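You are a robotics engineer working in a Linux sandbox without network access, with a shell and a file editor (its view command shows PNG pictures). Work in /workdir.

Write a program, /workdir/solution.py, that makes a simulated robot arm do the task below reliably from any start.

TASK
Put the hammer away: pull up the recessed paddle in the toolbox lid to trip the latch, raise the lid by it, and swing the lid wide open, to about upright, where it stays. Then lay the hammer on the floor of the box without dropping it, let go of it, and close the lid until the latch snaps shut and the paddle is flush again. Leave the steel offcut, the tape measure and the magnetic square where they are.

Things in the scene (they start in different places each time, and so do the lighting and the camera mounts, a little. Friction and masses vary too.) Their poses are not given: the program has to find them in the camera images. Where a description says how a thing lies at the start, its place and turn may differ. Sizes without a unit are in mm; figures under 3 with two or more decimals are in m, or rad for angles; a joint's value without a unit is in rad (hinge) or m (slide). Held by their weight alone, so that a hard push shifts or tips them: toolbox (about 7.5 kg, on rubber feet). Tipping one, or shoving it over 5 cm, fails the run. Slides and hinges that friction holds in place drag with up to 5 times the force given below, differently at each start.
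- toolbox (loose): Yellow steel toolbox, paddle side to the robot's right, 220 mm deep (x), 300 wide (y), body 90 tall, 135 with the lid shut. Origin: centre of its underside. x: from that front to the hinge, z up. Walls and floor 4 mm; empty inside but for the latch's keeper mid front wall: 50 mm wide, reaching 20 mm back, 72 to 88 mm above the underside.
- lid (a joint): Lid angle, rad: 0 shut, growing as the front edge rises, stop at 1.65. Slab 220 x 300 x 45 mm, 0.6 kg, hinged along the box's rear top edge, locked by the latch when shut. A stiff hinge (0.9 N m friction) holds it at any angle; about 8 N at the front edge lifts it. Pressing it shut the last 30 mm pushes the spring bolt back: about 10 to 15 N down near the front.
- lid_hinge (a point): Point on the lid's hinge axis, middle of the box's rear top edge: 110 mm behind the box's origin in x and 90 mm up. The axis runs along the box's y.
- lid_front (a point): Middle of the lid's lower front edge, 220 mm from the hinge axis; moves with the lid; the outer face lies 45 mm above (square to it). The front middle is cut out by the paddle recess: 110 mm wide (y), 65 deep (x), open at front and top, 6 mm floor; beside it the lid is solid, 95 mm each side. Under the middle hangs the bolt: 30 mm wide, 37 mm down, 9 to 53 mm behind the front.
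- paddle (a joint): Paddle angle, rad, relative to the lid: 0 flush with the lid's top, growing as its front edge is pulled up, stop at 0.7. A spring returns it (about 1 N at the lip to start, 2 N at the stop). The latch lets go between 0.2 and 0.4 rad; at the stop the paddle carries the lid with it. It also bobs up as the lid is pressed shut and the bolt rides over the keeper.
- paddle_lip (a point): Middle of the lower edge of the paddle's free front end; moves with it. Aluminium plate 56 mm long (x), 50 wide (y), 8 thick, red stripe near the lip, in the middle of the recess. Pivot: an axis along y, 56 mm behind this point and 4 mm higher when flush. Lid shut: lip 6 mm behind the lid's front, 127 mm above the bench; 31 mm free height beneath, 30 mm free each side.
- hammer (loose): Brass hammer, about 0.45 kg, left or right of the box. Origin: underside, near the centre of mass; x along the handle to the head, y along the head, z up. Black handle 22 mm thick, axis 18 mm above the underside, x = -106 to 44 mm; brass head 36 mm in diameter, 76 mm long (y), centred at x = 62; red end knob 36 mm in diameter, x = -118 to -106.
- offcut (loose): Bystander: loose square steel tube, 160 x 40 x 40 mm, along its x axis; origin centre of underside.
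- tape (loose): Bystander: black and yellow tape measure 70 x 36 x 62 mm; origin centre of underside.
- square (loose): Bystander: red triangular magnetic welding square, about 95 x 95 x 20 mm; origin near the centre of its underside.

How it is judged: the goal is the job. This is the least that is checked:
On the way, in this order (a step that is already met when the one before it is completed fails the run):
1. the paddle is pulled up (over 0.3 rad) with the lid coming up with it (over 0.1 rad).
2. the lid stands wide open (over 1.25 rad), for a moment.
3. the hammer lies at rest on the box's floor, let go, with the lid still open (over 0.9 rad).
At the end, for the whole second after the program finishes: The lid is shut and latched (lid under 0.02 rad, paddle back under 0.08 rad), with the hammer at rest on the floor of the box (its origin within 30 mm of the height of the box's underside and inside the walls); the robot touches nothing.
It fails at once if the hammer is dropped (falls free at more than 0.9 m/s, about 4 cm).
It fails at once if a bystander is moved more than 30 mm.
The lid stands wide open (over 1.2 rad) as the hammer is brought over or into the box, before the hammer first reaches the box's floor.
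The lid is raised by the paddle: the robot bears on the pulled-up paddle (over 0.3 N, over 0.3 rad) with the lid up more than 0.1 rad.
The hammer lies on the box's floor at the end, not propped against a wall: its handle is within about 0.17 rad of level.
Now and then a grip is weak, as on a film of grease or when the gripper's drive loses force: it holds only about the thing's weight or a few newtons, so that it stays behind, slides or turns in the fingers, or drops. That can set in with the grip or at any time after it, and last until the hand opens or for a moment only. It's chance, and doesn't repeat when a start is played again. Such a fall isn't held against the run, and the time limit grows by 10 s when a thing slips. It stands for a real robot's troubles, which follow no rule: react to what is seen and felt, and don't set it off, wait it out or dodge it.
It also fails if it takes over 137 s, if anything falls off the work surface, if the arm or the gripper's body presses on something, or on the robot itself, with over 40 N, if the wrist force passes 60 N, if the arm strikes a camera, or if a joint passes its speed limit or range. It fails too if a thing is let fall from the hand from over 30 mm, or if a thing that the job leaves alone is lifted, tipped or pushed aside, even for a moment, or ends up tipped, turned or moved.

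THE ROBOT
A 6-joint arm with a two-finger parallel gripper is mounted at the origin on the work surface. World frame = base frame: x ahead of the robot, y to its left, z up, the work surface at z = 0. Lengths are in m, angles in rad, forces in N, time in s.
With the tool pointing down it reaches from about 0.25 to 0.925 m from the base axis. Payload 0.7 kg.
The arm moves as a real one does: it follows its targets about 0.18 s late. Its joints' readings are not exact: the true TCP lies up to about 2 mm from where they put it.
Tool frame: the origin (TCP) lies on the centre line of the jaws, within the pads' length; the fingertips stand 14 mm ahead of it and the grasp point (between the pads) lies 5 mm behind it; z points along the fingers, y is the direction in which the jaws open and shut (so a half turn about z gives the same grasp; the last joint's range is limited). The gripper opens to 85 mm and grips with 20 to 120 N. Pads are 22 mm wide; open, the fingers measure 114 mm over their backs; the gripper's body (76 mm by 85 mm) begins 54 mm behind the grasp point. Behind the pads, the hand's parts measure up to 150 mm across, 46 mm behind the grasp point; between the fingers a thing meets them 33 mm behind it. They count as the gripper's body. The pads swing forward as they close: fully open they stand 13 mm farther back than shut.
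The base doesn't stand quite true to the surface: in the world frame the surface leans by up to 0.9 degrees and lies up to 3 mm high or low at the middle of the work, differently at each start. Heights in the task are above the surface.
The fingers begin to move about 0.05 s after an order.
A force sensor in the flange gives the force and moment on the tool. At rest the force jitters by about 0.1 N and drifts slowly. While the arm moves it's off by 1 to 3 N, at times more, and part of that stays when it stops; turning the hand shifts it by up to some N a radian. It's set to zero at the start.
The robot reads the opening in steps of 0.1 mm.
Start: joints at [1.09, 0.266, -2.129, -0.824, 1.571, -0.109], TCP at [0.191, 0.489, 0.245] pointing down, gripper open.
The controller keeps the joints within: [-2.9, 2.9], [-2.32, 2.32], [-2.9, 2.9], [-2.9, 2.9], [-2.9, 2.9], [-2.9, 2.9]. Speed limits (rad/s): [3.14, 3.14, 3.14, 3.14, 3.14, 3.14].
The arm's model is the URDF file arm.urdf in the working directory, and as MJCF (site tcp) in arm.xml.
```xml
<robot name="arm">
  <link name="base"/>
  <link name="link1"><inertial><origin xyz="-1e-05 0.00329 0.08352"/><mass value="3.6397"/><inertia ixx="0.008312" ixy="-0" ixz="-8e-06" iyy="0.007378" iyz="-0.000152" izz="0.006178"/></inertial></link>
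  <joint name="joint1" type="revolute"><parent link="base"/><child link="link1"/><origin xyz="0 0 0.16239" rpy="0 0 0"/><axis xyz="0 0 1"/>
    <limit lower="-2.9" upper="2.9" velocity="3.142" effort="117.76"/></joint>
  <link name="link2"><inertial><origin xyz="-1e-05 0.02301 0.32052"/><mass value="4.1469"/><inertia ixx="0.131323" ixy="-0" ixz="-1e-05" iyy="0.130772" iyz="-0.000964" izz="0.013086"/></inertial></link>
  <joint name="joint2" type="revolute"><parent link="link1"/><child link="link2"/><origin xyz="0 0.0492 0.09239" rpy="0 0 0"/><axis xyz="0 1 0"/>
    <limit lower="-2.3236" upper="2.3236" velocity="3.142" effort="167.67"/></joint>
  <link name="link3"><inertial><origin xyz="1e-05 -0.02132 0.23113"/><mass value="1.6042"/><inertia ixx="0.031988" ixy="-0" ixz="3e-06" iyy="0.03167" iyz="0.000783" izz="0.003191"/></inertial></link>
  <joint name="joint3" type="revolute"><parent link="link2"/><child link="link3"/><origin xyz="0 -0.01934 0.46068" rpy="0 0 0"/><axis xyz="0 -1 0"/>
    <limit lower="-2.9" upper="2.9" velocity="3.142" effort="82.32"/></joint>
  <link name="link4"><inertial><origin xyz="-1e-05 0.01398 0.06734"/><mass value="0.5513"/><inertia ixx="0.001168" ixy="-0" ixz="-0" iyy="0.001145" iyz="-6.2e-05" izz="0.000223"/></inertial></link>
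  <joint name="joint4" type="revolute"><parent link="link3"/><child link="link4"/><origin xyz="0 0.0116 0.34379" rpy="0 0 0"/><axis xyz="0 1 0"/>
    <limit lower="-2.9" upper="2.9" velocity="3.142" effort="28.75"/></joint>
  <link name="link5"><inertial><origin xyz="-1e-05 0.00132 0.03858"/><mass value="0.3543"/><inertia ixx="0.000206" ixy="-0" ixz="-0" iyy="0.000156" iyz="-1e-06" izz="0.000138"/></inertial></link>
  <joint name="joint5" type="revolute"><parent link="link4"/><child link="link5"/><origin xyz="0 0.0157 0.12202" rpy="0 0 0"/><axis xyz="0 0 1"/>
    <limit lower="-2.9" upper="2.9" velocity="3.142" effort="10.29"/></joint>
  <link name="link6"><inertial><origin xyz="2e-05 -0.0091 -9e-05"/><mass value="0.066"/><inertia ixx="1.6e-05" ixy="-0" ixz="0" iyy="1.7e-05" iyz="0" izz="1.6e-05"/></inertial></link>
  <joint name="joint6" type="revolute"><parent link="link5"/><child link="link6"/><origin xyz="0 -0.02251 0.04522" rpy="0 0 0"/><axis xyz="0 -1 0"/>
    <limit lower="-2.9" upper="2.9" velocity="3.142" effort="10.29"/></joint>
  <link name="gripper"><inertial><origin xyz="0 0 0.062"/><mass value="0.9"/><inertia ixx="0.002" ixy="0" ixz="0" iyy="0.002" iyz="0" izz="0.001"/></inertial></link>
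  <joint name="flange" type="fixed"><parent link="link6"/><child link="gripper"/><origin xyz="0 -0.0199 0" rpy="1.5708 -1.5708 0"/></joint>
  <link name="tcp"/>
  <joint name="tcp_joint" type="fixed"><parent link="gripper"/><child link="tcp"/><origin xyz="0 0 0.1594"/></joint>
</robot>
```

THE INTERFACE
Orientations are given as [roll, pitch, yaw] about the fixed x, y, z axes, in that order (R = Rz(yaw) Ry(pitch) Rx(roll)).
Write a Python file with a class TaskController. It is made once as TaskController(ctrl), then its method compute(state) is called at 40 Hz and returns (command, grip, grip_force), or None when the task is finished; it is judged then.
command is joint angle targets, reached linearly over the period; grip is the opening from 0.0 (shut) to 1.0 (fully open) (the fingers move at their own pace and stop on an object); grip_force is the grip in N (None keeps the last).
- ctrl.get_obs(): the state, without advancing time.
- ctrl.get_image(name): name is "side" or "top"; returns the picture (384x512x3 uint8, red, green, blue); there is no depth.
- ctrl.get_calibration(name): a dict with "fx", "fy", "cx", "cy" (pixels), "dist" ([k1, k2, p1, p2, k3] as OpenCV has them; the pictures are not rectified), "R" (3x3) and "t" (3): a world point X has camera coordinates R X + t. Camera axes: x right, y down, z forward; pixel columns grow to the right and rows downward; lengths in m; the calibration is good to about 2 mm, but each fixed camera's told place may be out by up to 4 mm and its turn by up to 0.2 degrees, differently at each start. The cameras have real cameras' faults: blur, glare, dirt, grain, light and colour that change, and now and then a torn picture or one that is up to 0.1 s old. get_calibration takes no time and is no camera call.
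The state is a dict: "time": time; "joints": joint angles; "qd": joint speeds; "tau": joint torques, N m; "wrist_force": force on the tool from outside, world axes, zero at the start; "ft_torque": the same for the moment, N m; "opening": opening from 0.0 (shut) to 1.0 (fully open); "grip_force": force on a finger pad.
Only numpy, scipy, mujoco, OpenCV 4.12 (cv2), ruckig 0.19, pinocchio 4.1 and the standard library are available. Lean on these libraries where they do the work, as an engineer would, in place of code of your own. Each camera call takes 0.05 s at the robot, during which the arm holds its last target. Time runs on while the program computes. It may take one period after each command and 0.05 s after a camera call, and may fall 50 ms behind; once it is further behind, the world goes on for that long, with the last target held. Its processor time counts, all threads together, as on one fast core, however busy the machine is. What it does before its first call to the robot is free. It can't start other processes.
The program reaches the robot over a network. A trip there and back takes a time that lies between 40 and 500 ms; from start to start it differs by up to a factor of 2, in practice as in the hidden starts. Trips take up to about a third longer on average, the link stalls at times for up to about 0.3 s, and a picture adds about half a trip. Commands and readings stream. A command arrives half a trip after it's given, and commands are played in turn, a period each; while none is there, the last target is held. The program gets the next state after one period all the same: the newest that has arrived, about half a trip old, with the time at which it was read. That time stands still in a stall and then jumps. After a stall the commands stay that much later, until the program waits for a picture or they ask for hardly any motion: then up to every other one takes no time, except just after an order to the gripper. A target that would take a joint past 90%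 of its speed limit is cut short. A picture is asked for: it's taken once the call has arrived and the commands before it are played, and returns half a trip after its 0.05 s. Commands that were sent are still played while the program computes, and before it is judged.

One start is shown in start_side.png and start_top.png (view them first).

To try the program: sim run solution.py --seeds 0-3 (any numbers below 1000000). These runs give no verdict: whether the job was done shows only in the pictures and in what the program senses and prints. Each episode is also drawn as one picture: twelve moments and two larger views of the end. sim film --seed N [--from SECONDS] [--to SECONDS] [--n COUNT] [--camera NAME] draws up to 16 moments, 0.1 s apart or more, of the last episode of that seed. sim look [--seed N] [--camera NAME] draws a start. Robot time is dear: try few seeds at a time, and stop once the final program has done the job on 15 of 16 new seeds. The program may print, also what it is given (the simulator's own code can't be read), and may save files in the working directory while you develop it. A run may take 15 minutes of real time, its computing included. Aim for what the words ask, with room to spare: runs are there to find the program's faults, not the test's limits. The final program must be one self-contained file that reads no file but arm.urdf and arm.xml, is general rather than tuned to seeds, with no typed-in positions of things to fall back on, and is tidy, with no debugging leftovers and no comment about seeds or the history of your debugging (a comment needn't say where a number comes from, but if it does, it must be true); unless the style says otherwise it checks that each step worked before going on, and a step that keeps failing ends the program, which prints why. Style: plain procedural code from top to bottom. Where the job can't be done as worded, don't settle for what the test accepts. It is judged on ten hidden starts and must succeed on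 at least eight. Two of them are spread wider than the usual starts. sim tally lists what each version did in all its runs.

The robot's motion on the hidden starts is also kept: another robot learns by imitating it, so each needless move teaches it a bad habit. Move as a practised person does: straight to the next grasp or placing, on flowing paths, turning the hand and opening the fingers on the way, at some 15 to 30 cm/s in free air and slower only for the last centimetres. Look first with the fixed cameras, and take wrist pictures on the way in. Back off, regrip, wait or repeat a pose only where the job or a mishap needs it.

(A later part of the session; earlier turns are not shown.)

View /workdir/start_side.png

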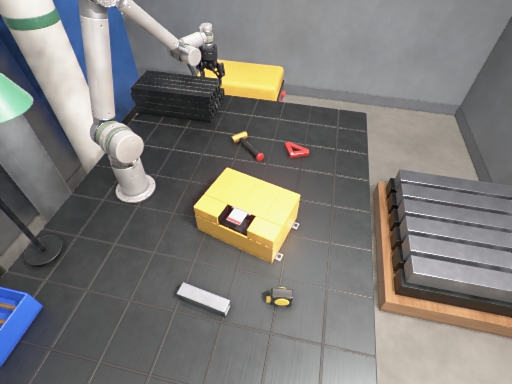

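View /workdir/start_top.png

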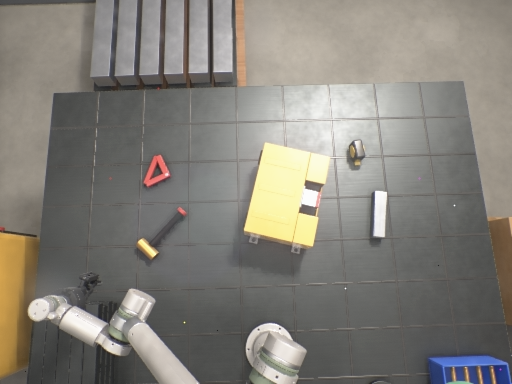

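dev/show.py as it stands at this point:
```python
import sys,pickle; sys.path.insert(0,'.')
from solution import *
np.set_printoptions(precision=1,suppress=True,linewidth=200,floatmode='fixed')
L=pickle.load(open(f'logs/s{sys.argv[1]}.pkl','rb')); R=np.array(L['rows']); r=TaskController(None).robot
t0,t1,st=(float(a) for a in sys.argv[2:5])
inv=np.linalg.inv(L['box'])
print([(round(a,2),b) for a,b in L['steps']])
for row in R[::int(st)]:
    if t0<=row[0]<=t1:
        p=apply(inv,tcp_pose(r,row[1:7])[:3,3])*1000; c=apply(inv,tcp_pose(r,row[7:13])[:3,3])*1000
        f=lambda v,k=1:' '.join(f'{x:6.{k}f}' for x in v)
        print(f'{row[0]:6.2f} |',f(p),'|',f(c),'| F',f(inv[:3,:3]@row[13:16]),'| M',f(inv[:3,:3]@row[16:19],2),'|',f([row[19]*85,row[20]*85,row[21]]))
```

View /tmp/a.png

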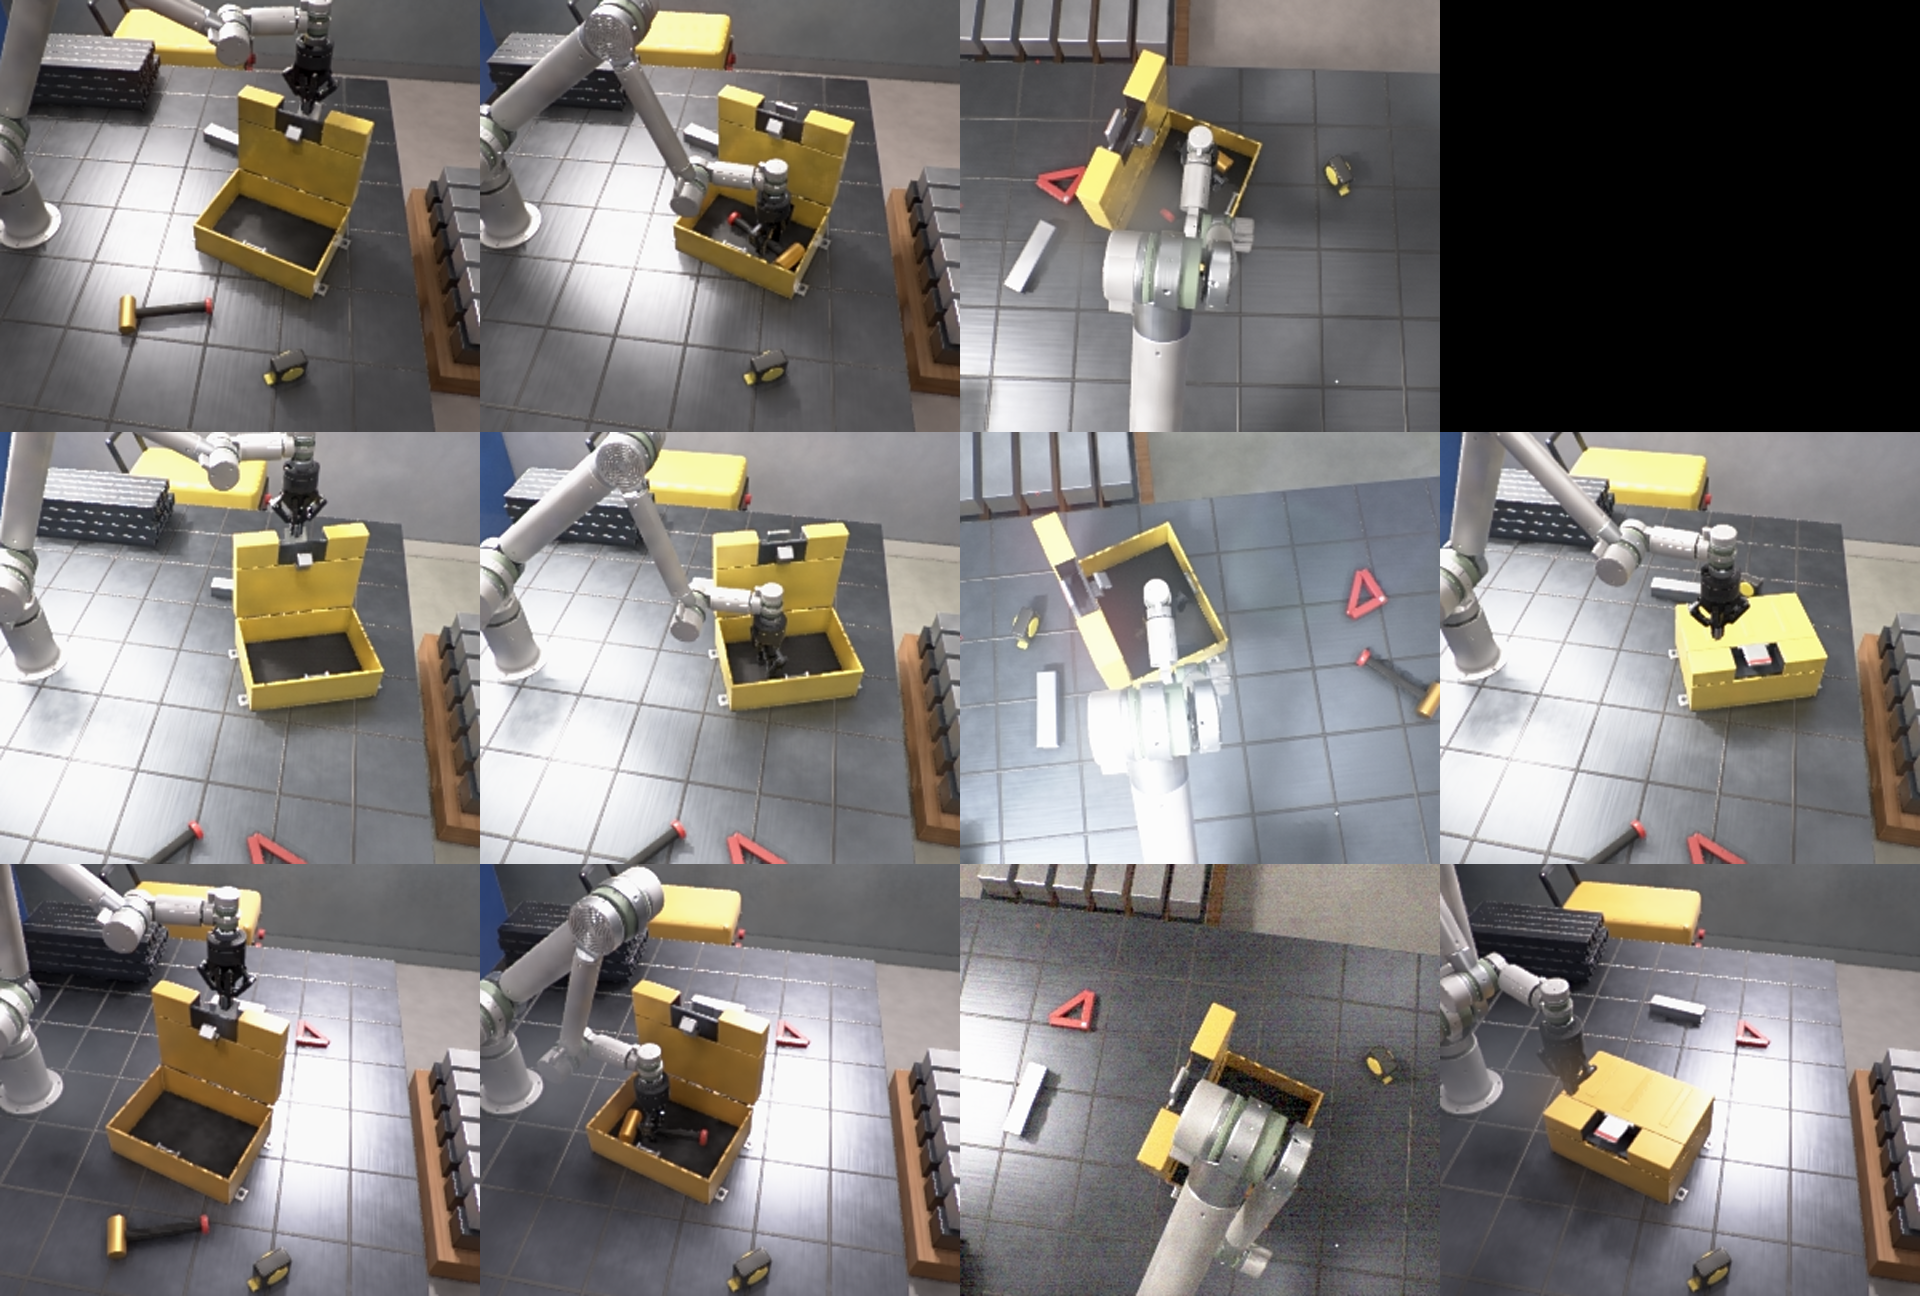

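```bash
cd /workdir; python dev/show.py 1 13.7 16 2 | tail -n +2;  python dev/show.py 2 13.2 14.8 3 | tail -n +2
```

```text
 13.70 | -439.9  398.4   36.2 | -439.9  398.4   22.8 | F   11.9    1.4   -0.5 | M   0.01  -0.06  -0.20 |   52.0   52.0    0.0
 13.75 | -439.9  398.4   34.4 | -439.9  398.4   22.0 | F   11.9    0.8    0.2 | M   0.01  -0.06  -0.21 |   52.0   52.0    0.0
 13.80 | -439.9  398.4   32.6 | -439.9  398.4   21.4 | F   11.1    0.8   -0.4 | M   0.00  -0.06  -0.19 |   52.0   52.0    0.0
 13.85 | -439.9  398.4   30.9 | -439.9  398.4   21.1 | F   12.4    0.9   -0.5 | M   0.01  -0.07  -0.20 |   52.0   52.0    0.0
 13.90 | -439.9  398.4   29.3 | -439.9  398.4   21.0 | F   12.3    1.5   -0.2 | M   0.01  -0.07  -0.21 |   52.0   52.0    0.0
 13.95 | -439.9  398.4   27.8 | -439.9  398.4   21.0 | F   12.3    1.8   -0.1 | M   0.01  -0.06  -0.21 |   52.0   52.0    0.0
 14.00 | -439.9  398.4   26.3 | -439.9  398.4   21.0 | F   11.6    1.2    0.4 | M   0.01  -0.06  -0.20 |   52.0   52.0    0.0
 14.05 | -439.9  398.4   25.0 | -439.9  398.4   21.0 | F   11.5    1.2    0.9 | M   0.02  -0.06  -0.20 |   52.0   52.0    0.0
 14.10 | -439.8  398.5   23.7 | -439.9  398.4   21.0 | F   12.2    1.5    0.5 | M   0.01  -0.06  -0.20 |   52.0    0.0    0.0
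 14.15 | -439.8  398.5   22.8 | -439.9  398.4   21.0 | F   11.7    1.0    0.5 | M   0.01  -0.06  -0.19 |   52.0    0.0    0.0
 14.20 | -439.8  398.5   22.1 | -439.9  398.4   21.0 | F   11.9    0.7    0.7 | M   0.01  -0.06  -0.20 |   52.0    0.0    0.0
 14.25 | -439.8  398.5   21.6 | -439.9  398.4   21.0 | F   11.8    1.0    0.9 | M   0.01  -0.06  -0.20 |   52.0    0.0    0.0
 14.30 | -439.8  398.5   21.3 | -439.9  398.4   21.0 | F   12.0    1.3    0.4 | M   0.02  -0.06  -0.19 |   52.0    0.0    0.0
 14.35 | -439.8  398.4   21.2 | -439.9  398.4   21.0 | F   11.8    1.4    0.5 | M   0.01  -0.06  -0.20 |   52.0    0.0    0.0
 14.40 | -439.9  398.4   21.2 | -439.9  398.4   21.0 | F   12.1    1.6    0.3 | M   0.02  -0.06  -0.20 |   51.4    0.0    0.0
 14.45 | -439.9  398.4   21.1 | -439.9  398.4   21.0 | F   12.1    1.9    0.3 | M   0.01  -0.06  -0.20 |   44.9    0.0    0.0
 14.50 | -439.9  398.4   21.1 | -439.9  398.4   21.0 | F   12.3    1.6    0.1 | M   0.02  -0.06  -0.20 |   37.6    0.0    0.0
 14.55 | -439.9  398.4   21.1 | -439.9  398.4   21.0 | F   12.1    1.6    0.2 | M   0.01  -0.05  -0.21 |   30.1    0.0    0.0
 14.60 | -439.9  398.4   21.1 | -439.9  398.4   21.0 | F   12.0    1.5    0.1 | M   0.00  -0.03  -0.20 |   22.6    0.0    0.2
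 14.65 | -440.2  398.3   21.4 | -439.9  398.4   21.0 | F   13.5    1.8    2.3 | M   0.04  -0.36  -0.19 |   19.6    0.0   58.5
 14.70 | -440.2  398.3   21.4 | -439.9  398.4   21.2 | F   13.4    1.4    3.0 | M   0.04  -0.31  -0.17 |   19.5    0.0   58.5
 14.75 | -440.2  398.3   21.4 | -439.9  398.4   21.9 | F   13.3    1.6    3.1 | M   0.04  -0.32  -0.17 |   19.5    0.0   58.5
 14.80 | -440.3  398.3   21.4 | -439.9  398.4   23.5 | F   13.7    1.7    3.0 | M   0.04  -0.32  -0.17 |   19.5    0.0   58.5
 14.85 | -440.2  398.3   21.4 | -439.9  398.4   26.5 | F   13.6    1.8    3.2 | M   0.03  -0.32  -0.17 |   19.5    0.0   58.5
 14.90 | -440.3  398.3   21.4 | -440.0  398.4   31.0 | F   13.7    1.6    3.1 | M   0.04  -0.32  -0.17 |   19.5    0.0   58.5
 14.95 | -440.2  398.3   21.3 | -440.0  398.4   37.0 | F   12.1    1.6    1.4 | M  -0.00  -0.05  -0.20 |   20.3    0.0   34.1
 15.00 | -440.2  398.3   21.3 | -440.1  398.3   44.2 | F   11.8    1.7    1.3 | M   0.03   0.00  -0.21 |   20.4    0.0   31.9
 15.05 | -440.2  398.3   21.3 | -440.1  398.3   52.6 | F   12.1    1.8    1.2 | M   0.02   0.01  -0.21 |   20.4    0.0   31.5
 15.10 | -440.2  398.3   21.3 | -440.0  398.1   62.3 | F   11.6    1.8    1.3 | M   0.03   0.01  -0.21 |   20.4    0.0   31.4
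 15.15 | -440.2  398.3   21.3 | -439.7  397.7   73.2 | F   10.9    1.6    2.0 | M  -0.05   0.16  -0.21 |   20.4    0.0   31.4
 15.20 | -439.8  398.5   21.3 | -438.8  396.9   85.2 | F   10.4    1.3   -1.0 | M  -0.07   0.21  -0.24 |   20.4    0.0   31.0
 15.25 | -438.8  398.8   22.0 | -436.9  395.3   97.8 | F   12.2    1.5   -5.5 | M   0.01  -0.08  -0.21 |   20.4    0.0   30.5
 15.30 | -438.7  398.9   25.1 | -433.7  392.7  110.4 | F   12.6    1.9   -5.8 | M   0.02  -0.08  -0.19 |   20.4    0.0   29.4
 15.35 | -439.2  398.7   30.6 | -429.0  388.8  122.1 | F   10.9    0.9   -4.5 | M   0.01  -0.05  -0.19 |   20.4    0.0   27.9
 15.40 | -439.9  398.4   37.9 | -422.7  383.7  132.5 | F   11.9    1.0   -4.3 | M  -0.01  -0.06  -0.21 |   20.4    0.0   26.3
 15.45 | -440.4  398.2   46.5 | -414.9  377.4  141.3 | F   11.5    2.3   -2.7 | M   0.03  -0.07  -0.19 |   20.4    0.0   21.4
 15.50 | -441.1  398.1   56.4 | -406.1  370.2  148.5 | F   11.2    0.4   -1.1 | M  -0.02  -0.04  -0.19 |   14.6    0.0    0.0
 15.55 | -441.0  398.1   66.7 | -396.5  362.4  154.3 | F   12.4    2.1   -0.8 | M  -0.01  -0.07  -0.21 |    6.5    0.0    0.0
 15.60 | -440.6  398.2   77.7 | -386.4  354.1  158.9 | F   11.4    2.2   -0.9 | M  -0.01  -0.06  -0.19 |    0.5    0.0    0.0
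 15.65 | -440.0  398.1   89.6 | -376.0  345.7  162.6 | F   12.0    2.3   -1.2 | M   0.04  -0.04  -0.19 |    0.0    0.0    0.0
 15.70 | -438.5  396.5  102.0 | -365.4  337.1  165.5 | F   10.4    3.5   -1.4 | M   0.06  -0.03  -0.19 |    0.0    0.0    0.0
 15.75 | -435.7  393.4  114.3 | -354.7  328.4  168.0 | F   12.3    1.7   -1.2 | M   0.04  -0.02  -0.20 |    0.0    0.0    0.0
 15.80 | -430.9  389.1  125.4 | -344.0  319.7  170.1 | F   11.0    1.7   -0.9 | M   0.03  -0.02  -0.19 |    0.0    0.0    0.0
 15.85 | -424.5  383.7  135.2 | -333.3  310.9  171.8 | F   11.3    2.4    0.7 | M   0.03  -0.03  -0.19 |    0.0    0.0    0.0
 15.90 | -416.8  377.3  143.5 | -322.5  302.1  173.2 | F   11.5    1.7   -1.7 | M   0.01  -0.05  -0.20 |    0.0    0.0    0.0
 15.95 | -408.2  370.0  150.5 | -311.7  293.3  174.4 | F   10.4    1.6    0.4 | M   0.02  -0.05  -0.18 |    0.0    0.0    0.0
 16.00 | -398.8  362.2  156.2 | -300.8  284.5  175.4 | F    9.7    1.3    1.0 | M   0.02  -0.05  -0.19 |    0.0    0.0    0.0
 13.23 | -250.8  -43.3   27.6 | -251.1  -43.8   21.0 | F    1.7    3.5    0.3 | M  -0.03   0.00   0.03 |   52.0   52.0    0.0
 13.32 | -250.7  -43.0   25.1 | -251.1  -43.8   21.0 | F    2.3    2.9    0.4 | M  -0.02   0.01   0.02 |   52.0   52.0    0.0
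 13.39 | -250.6  -42.8   23.3 | -251.1  -43.8   21.0 | F    1.5    2.9    0.2 | M  -0.02   0.00   0.03 |   52.0    0.0    0.0
 13.47 | -250.5  -42.6   21.9 | -251.1  -43.8   21.0 | F    1.3    3.5    0.3 | M  -0.02   0.01   0.03 |   52.0    0.0    0.0
 13.54 | -250.4  -42.6   21.1 | -251.1  -43.8   21.0 | F    1.5    3.9    0.5 | M  -0.03   0.00   0.03 |   52.0    0.0    0.0
 13.62 | -250.4  -42.5   20.8 | -251.1  -43.8   21.0 | F    1.7    3.2    0.4 | M  -0.03   0.01   0.02 |   52.0    0.0    0.0
 13.69 | -250.4  -42.6   20.7 | -251.1  -43.8   21.0 | F    1.8    3.0    0.1 | M  -0.03   0.01   0.02 |   49.6    0.0    0.0
 13.77 | -250.4  -42.6   20.7 | -251.1  -43.8   21.0 | F    2.0    3.0   -0.1 | M  -0.03   0.01   0.02 |   38.8    0.0    0.0
 13.84 | -250.5  -42.7   20.7 | -251.1  -43.8   21.0 | F    1.6    3.5   -0.3 | M   0.05   0.02   0.01 |   27.7    0.0    0.0
 13.92 | -250.9  -43.3   21.1 | -251.1  -43.8   21.0 | F    2.5    4.2    5.5 | M   0.43  -0.13   0.10 |   19.3    0.0   58.4
 13.99 | -251.0  -43.3   21.1 | -251.1  -43.8   21.4 | F    2.8    5.2    2.9 | M   0.47  -0.19   0.11 |   19.2    0.0   58.5
 14.07 | -251.0  -43.3   21.1 | -251.1  -43.8   23.5 | F    2.8    5.3    2.2 | M   0.49  -0.20   0.12 |   19.2    0.0   58.5
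 14.14 | -251.0  -43.5   21.1 | -251.1  -43.9   28.6 | F    2.8    3.9   -0.4 | M   0.26  -0.14   0.07 |   19.2    0.0   58.6
 14.22 | -251.1  -43.6   21.1 | -251.2  -44.0   37.0 | F    3.2    5.1    2.6 | M   0.52  -0.26   0.12 |   19.2    0.0   58.7
 14.29 | -251.1  -43.6   21.1 | -251.2  -44.0   48.3 | F    2.9    4.9    1.9 | M   0.48  -0.23   0.12 |   19.2    0.0   58.7
 14.37 | -251.1  -43.7   21.1 | -250.7  -44.0   62.3 | F    2.9    4.1    0.2 | M   0.33  -0.19   0.09 |   19.2    0.0   58.6
 14.44 | -251.2  -43.7   21.1 | -248.3  -43.3   78.5 | F    2.5    3.3    1.4 | M   0.19  -0.13   0.08 |   19.2    0.0   58.6
 14.52 | -250.8  -43.1   21.3 | -242.0  -41.1   95.3 | F    2.2    3.2   -5.9 | M  -0.02  -0.05   0.01 |   19.1    0.0   58.7
 14.59 | -250.7  -42.8   25.2 | -230.7  -37.1  109.6 | F    3.0    3.9   -5.2 | M  -0.05  -0.04   0.01 |   19.1    0.0   58.7
 14.67 | -251.2  -43.7   33.8 | -215.0  -31.5  119.5 | F    2.7    3.1   -4.9 | M  -0.08  -0.01   0.03 |   19.1    0.0   58.7
 14.74 | -251.5  -44.4   45.1 | -196.6  -24.9  125.4 | F    1.9    3.3   -4.9 | M  -0.09  -0.01   0.03 |   19.1    0.0   58.7
```

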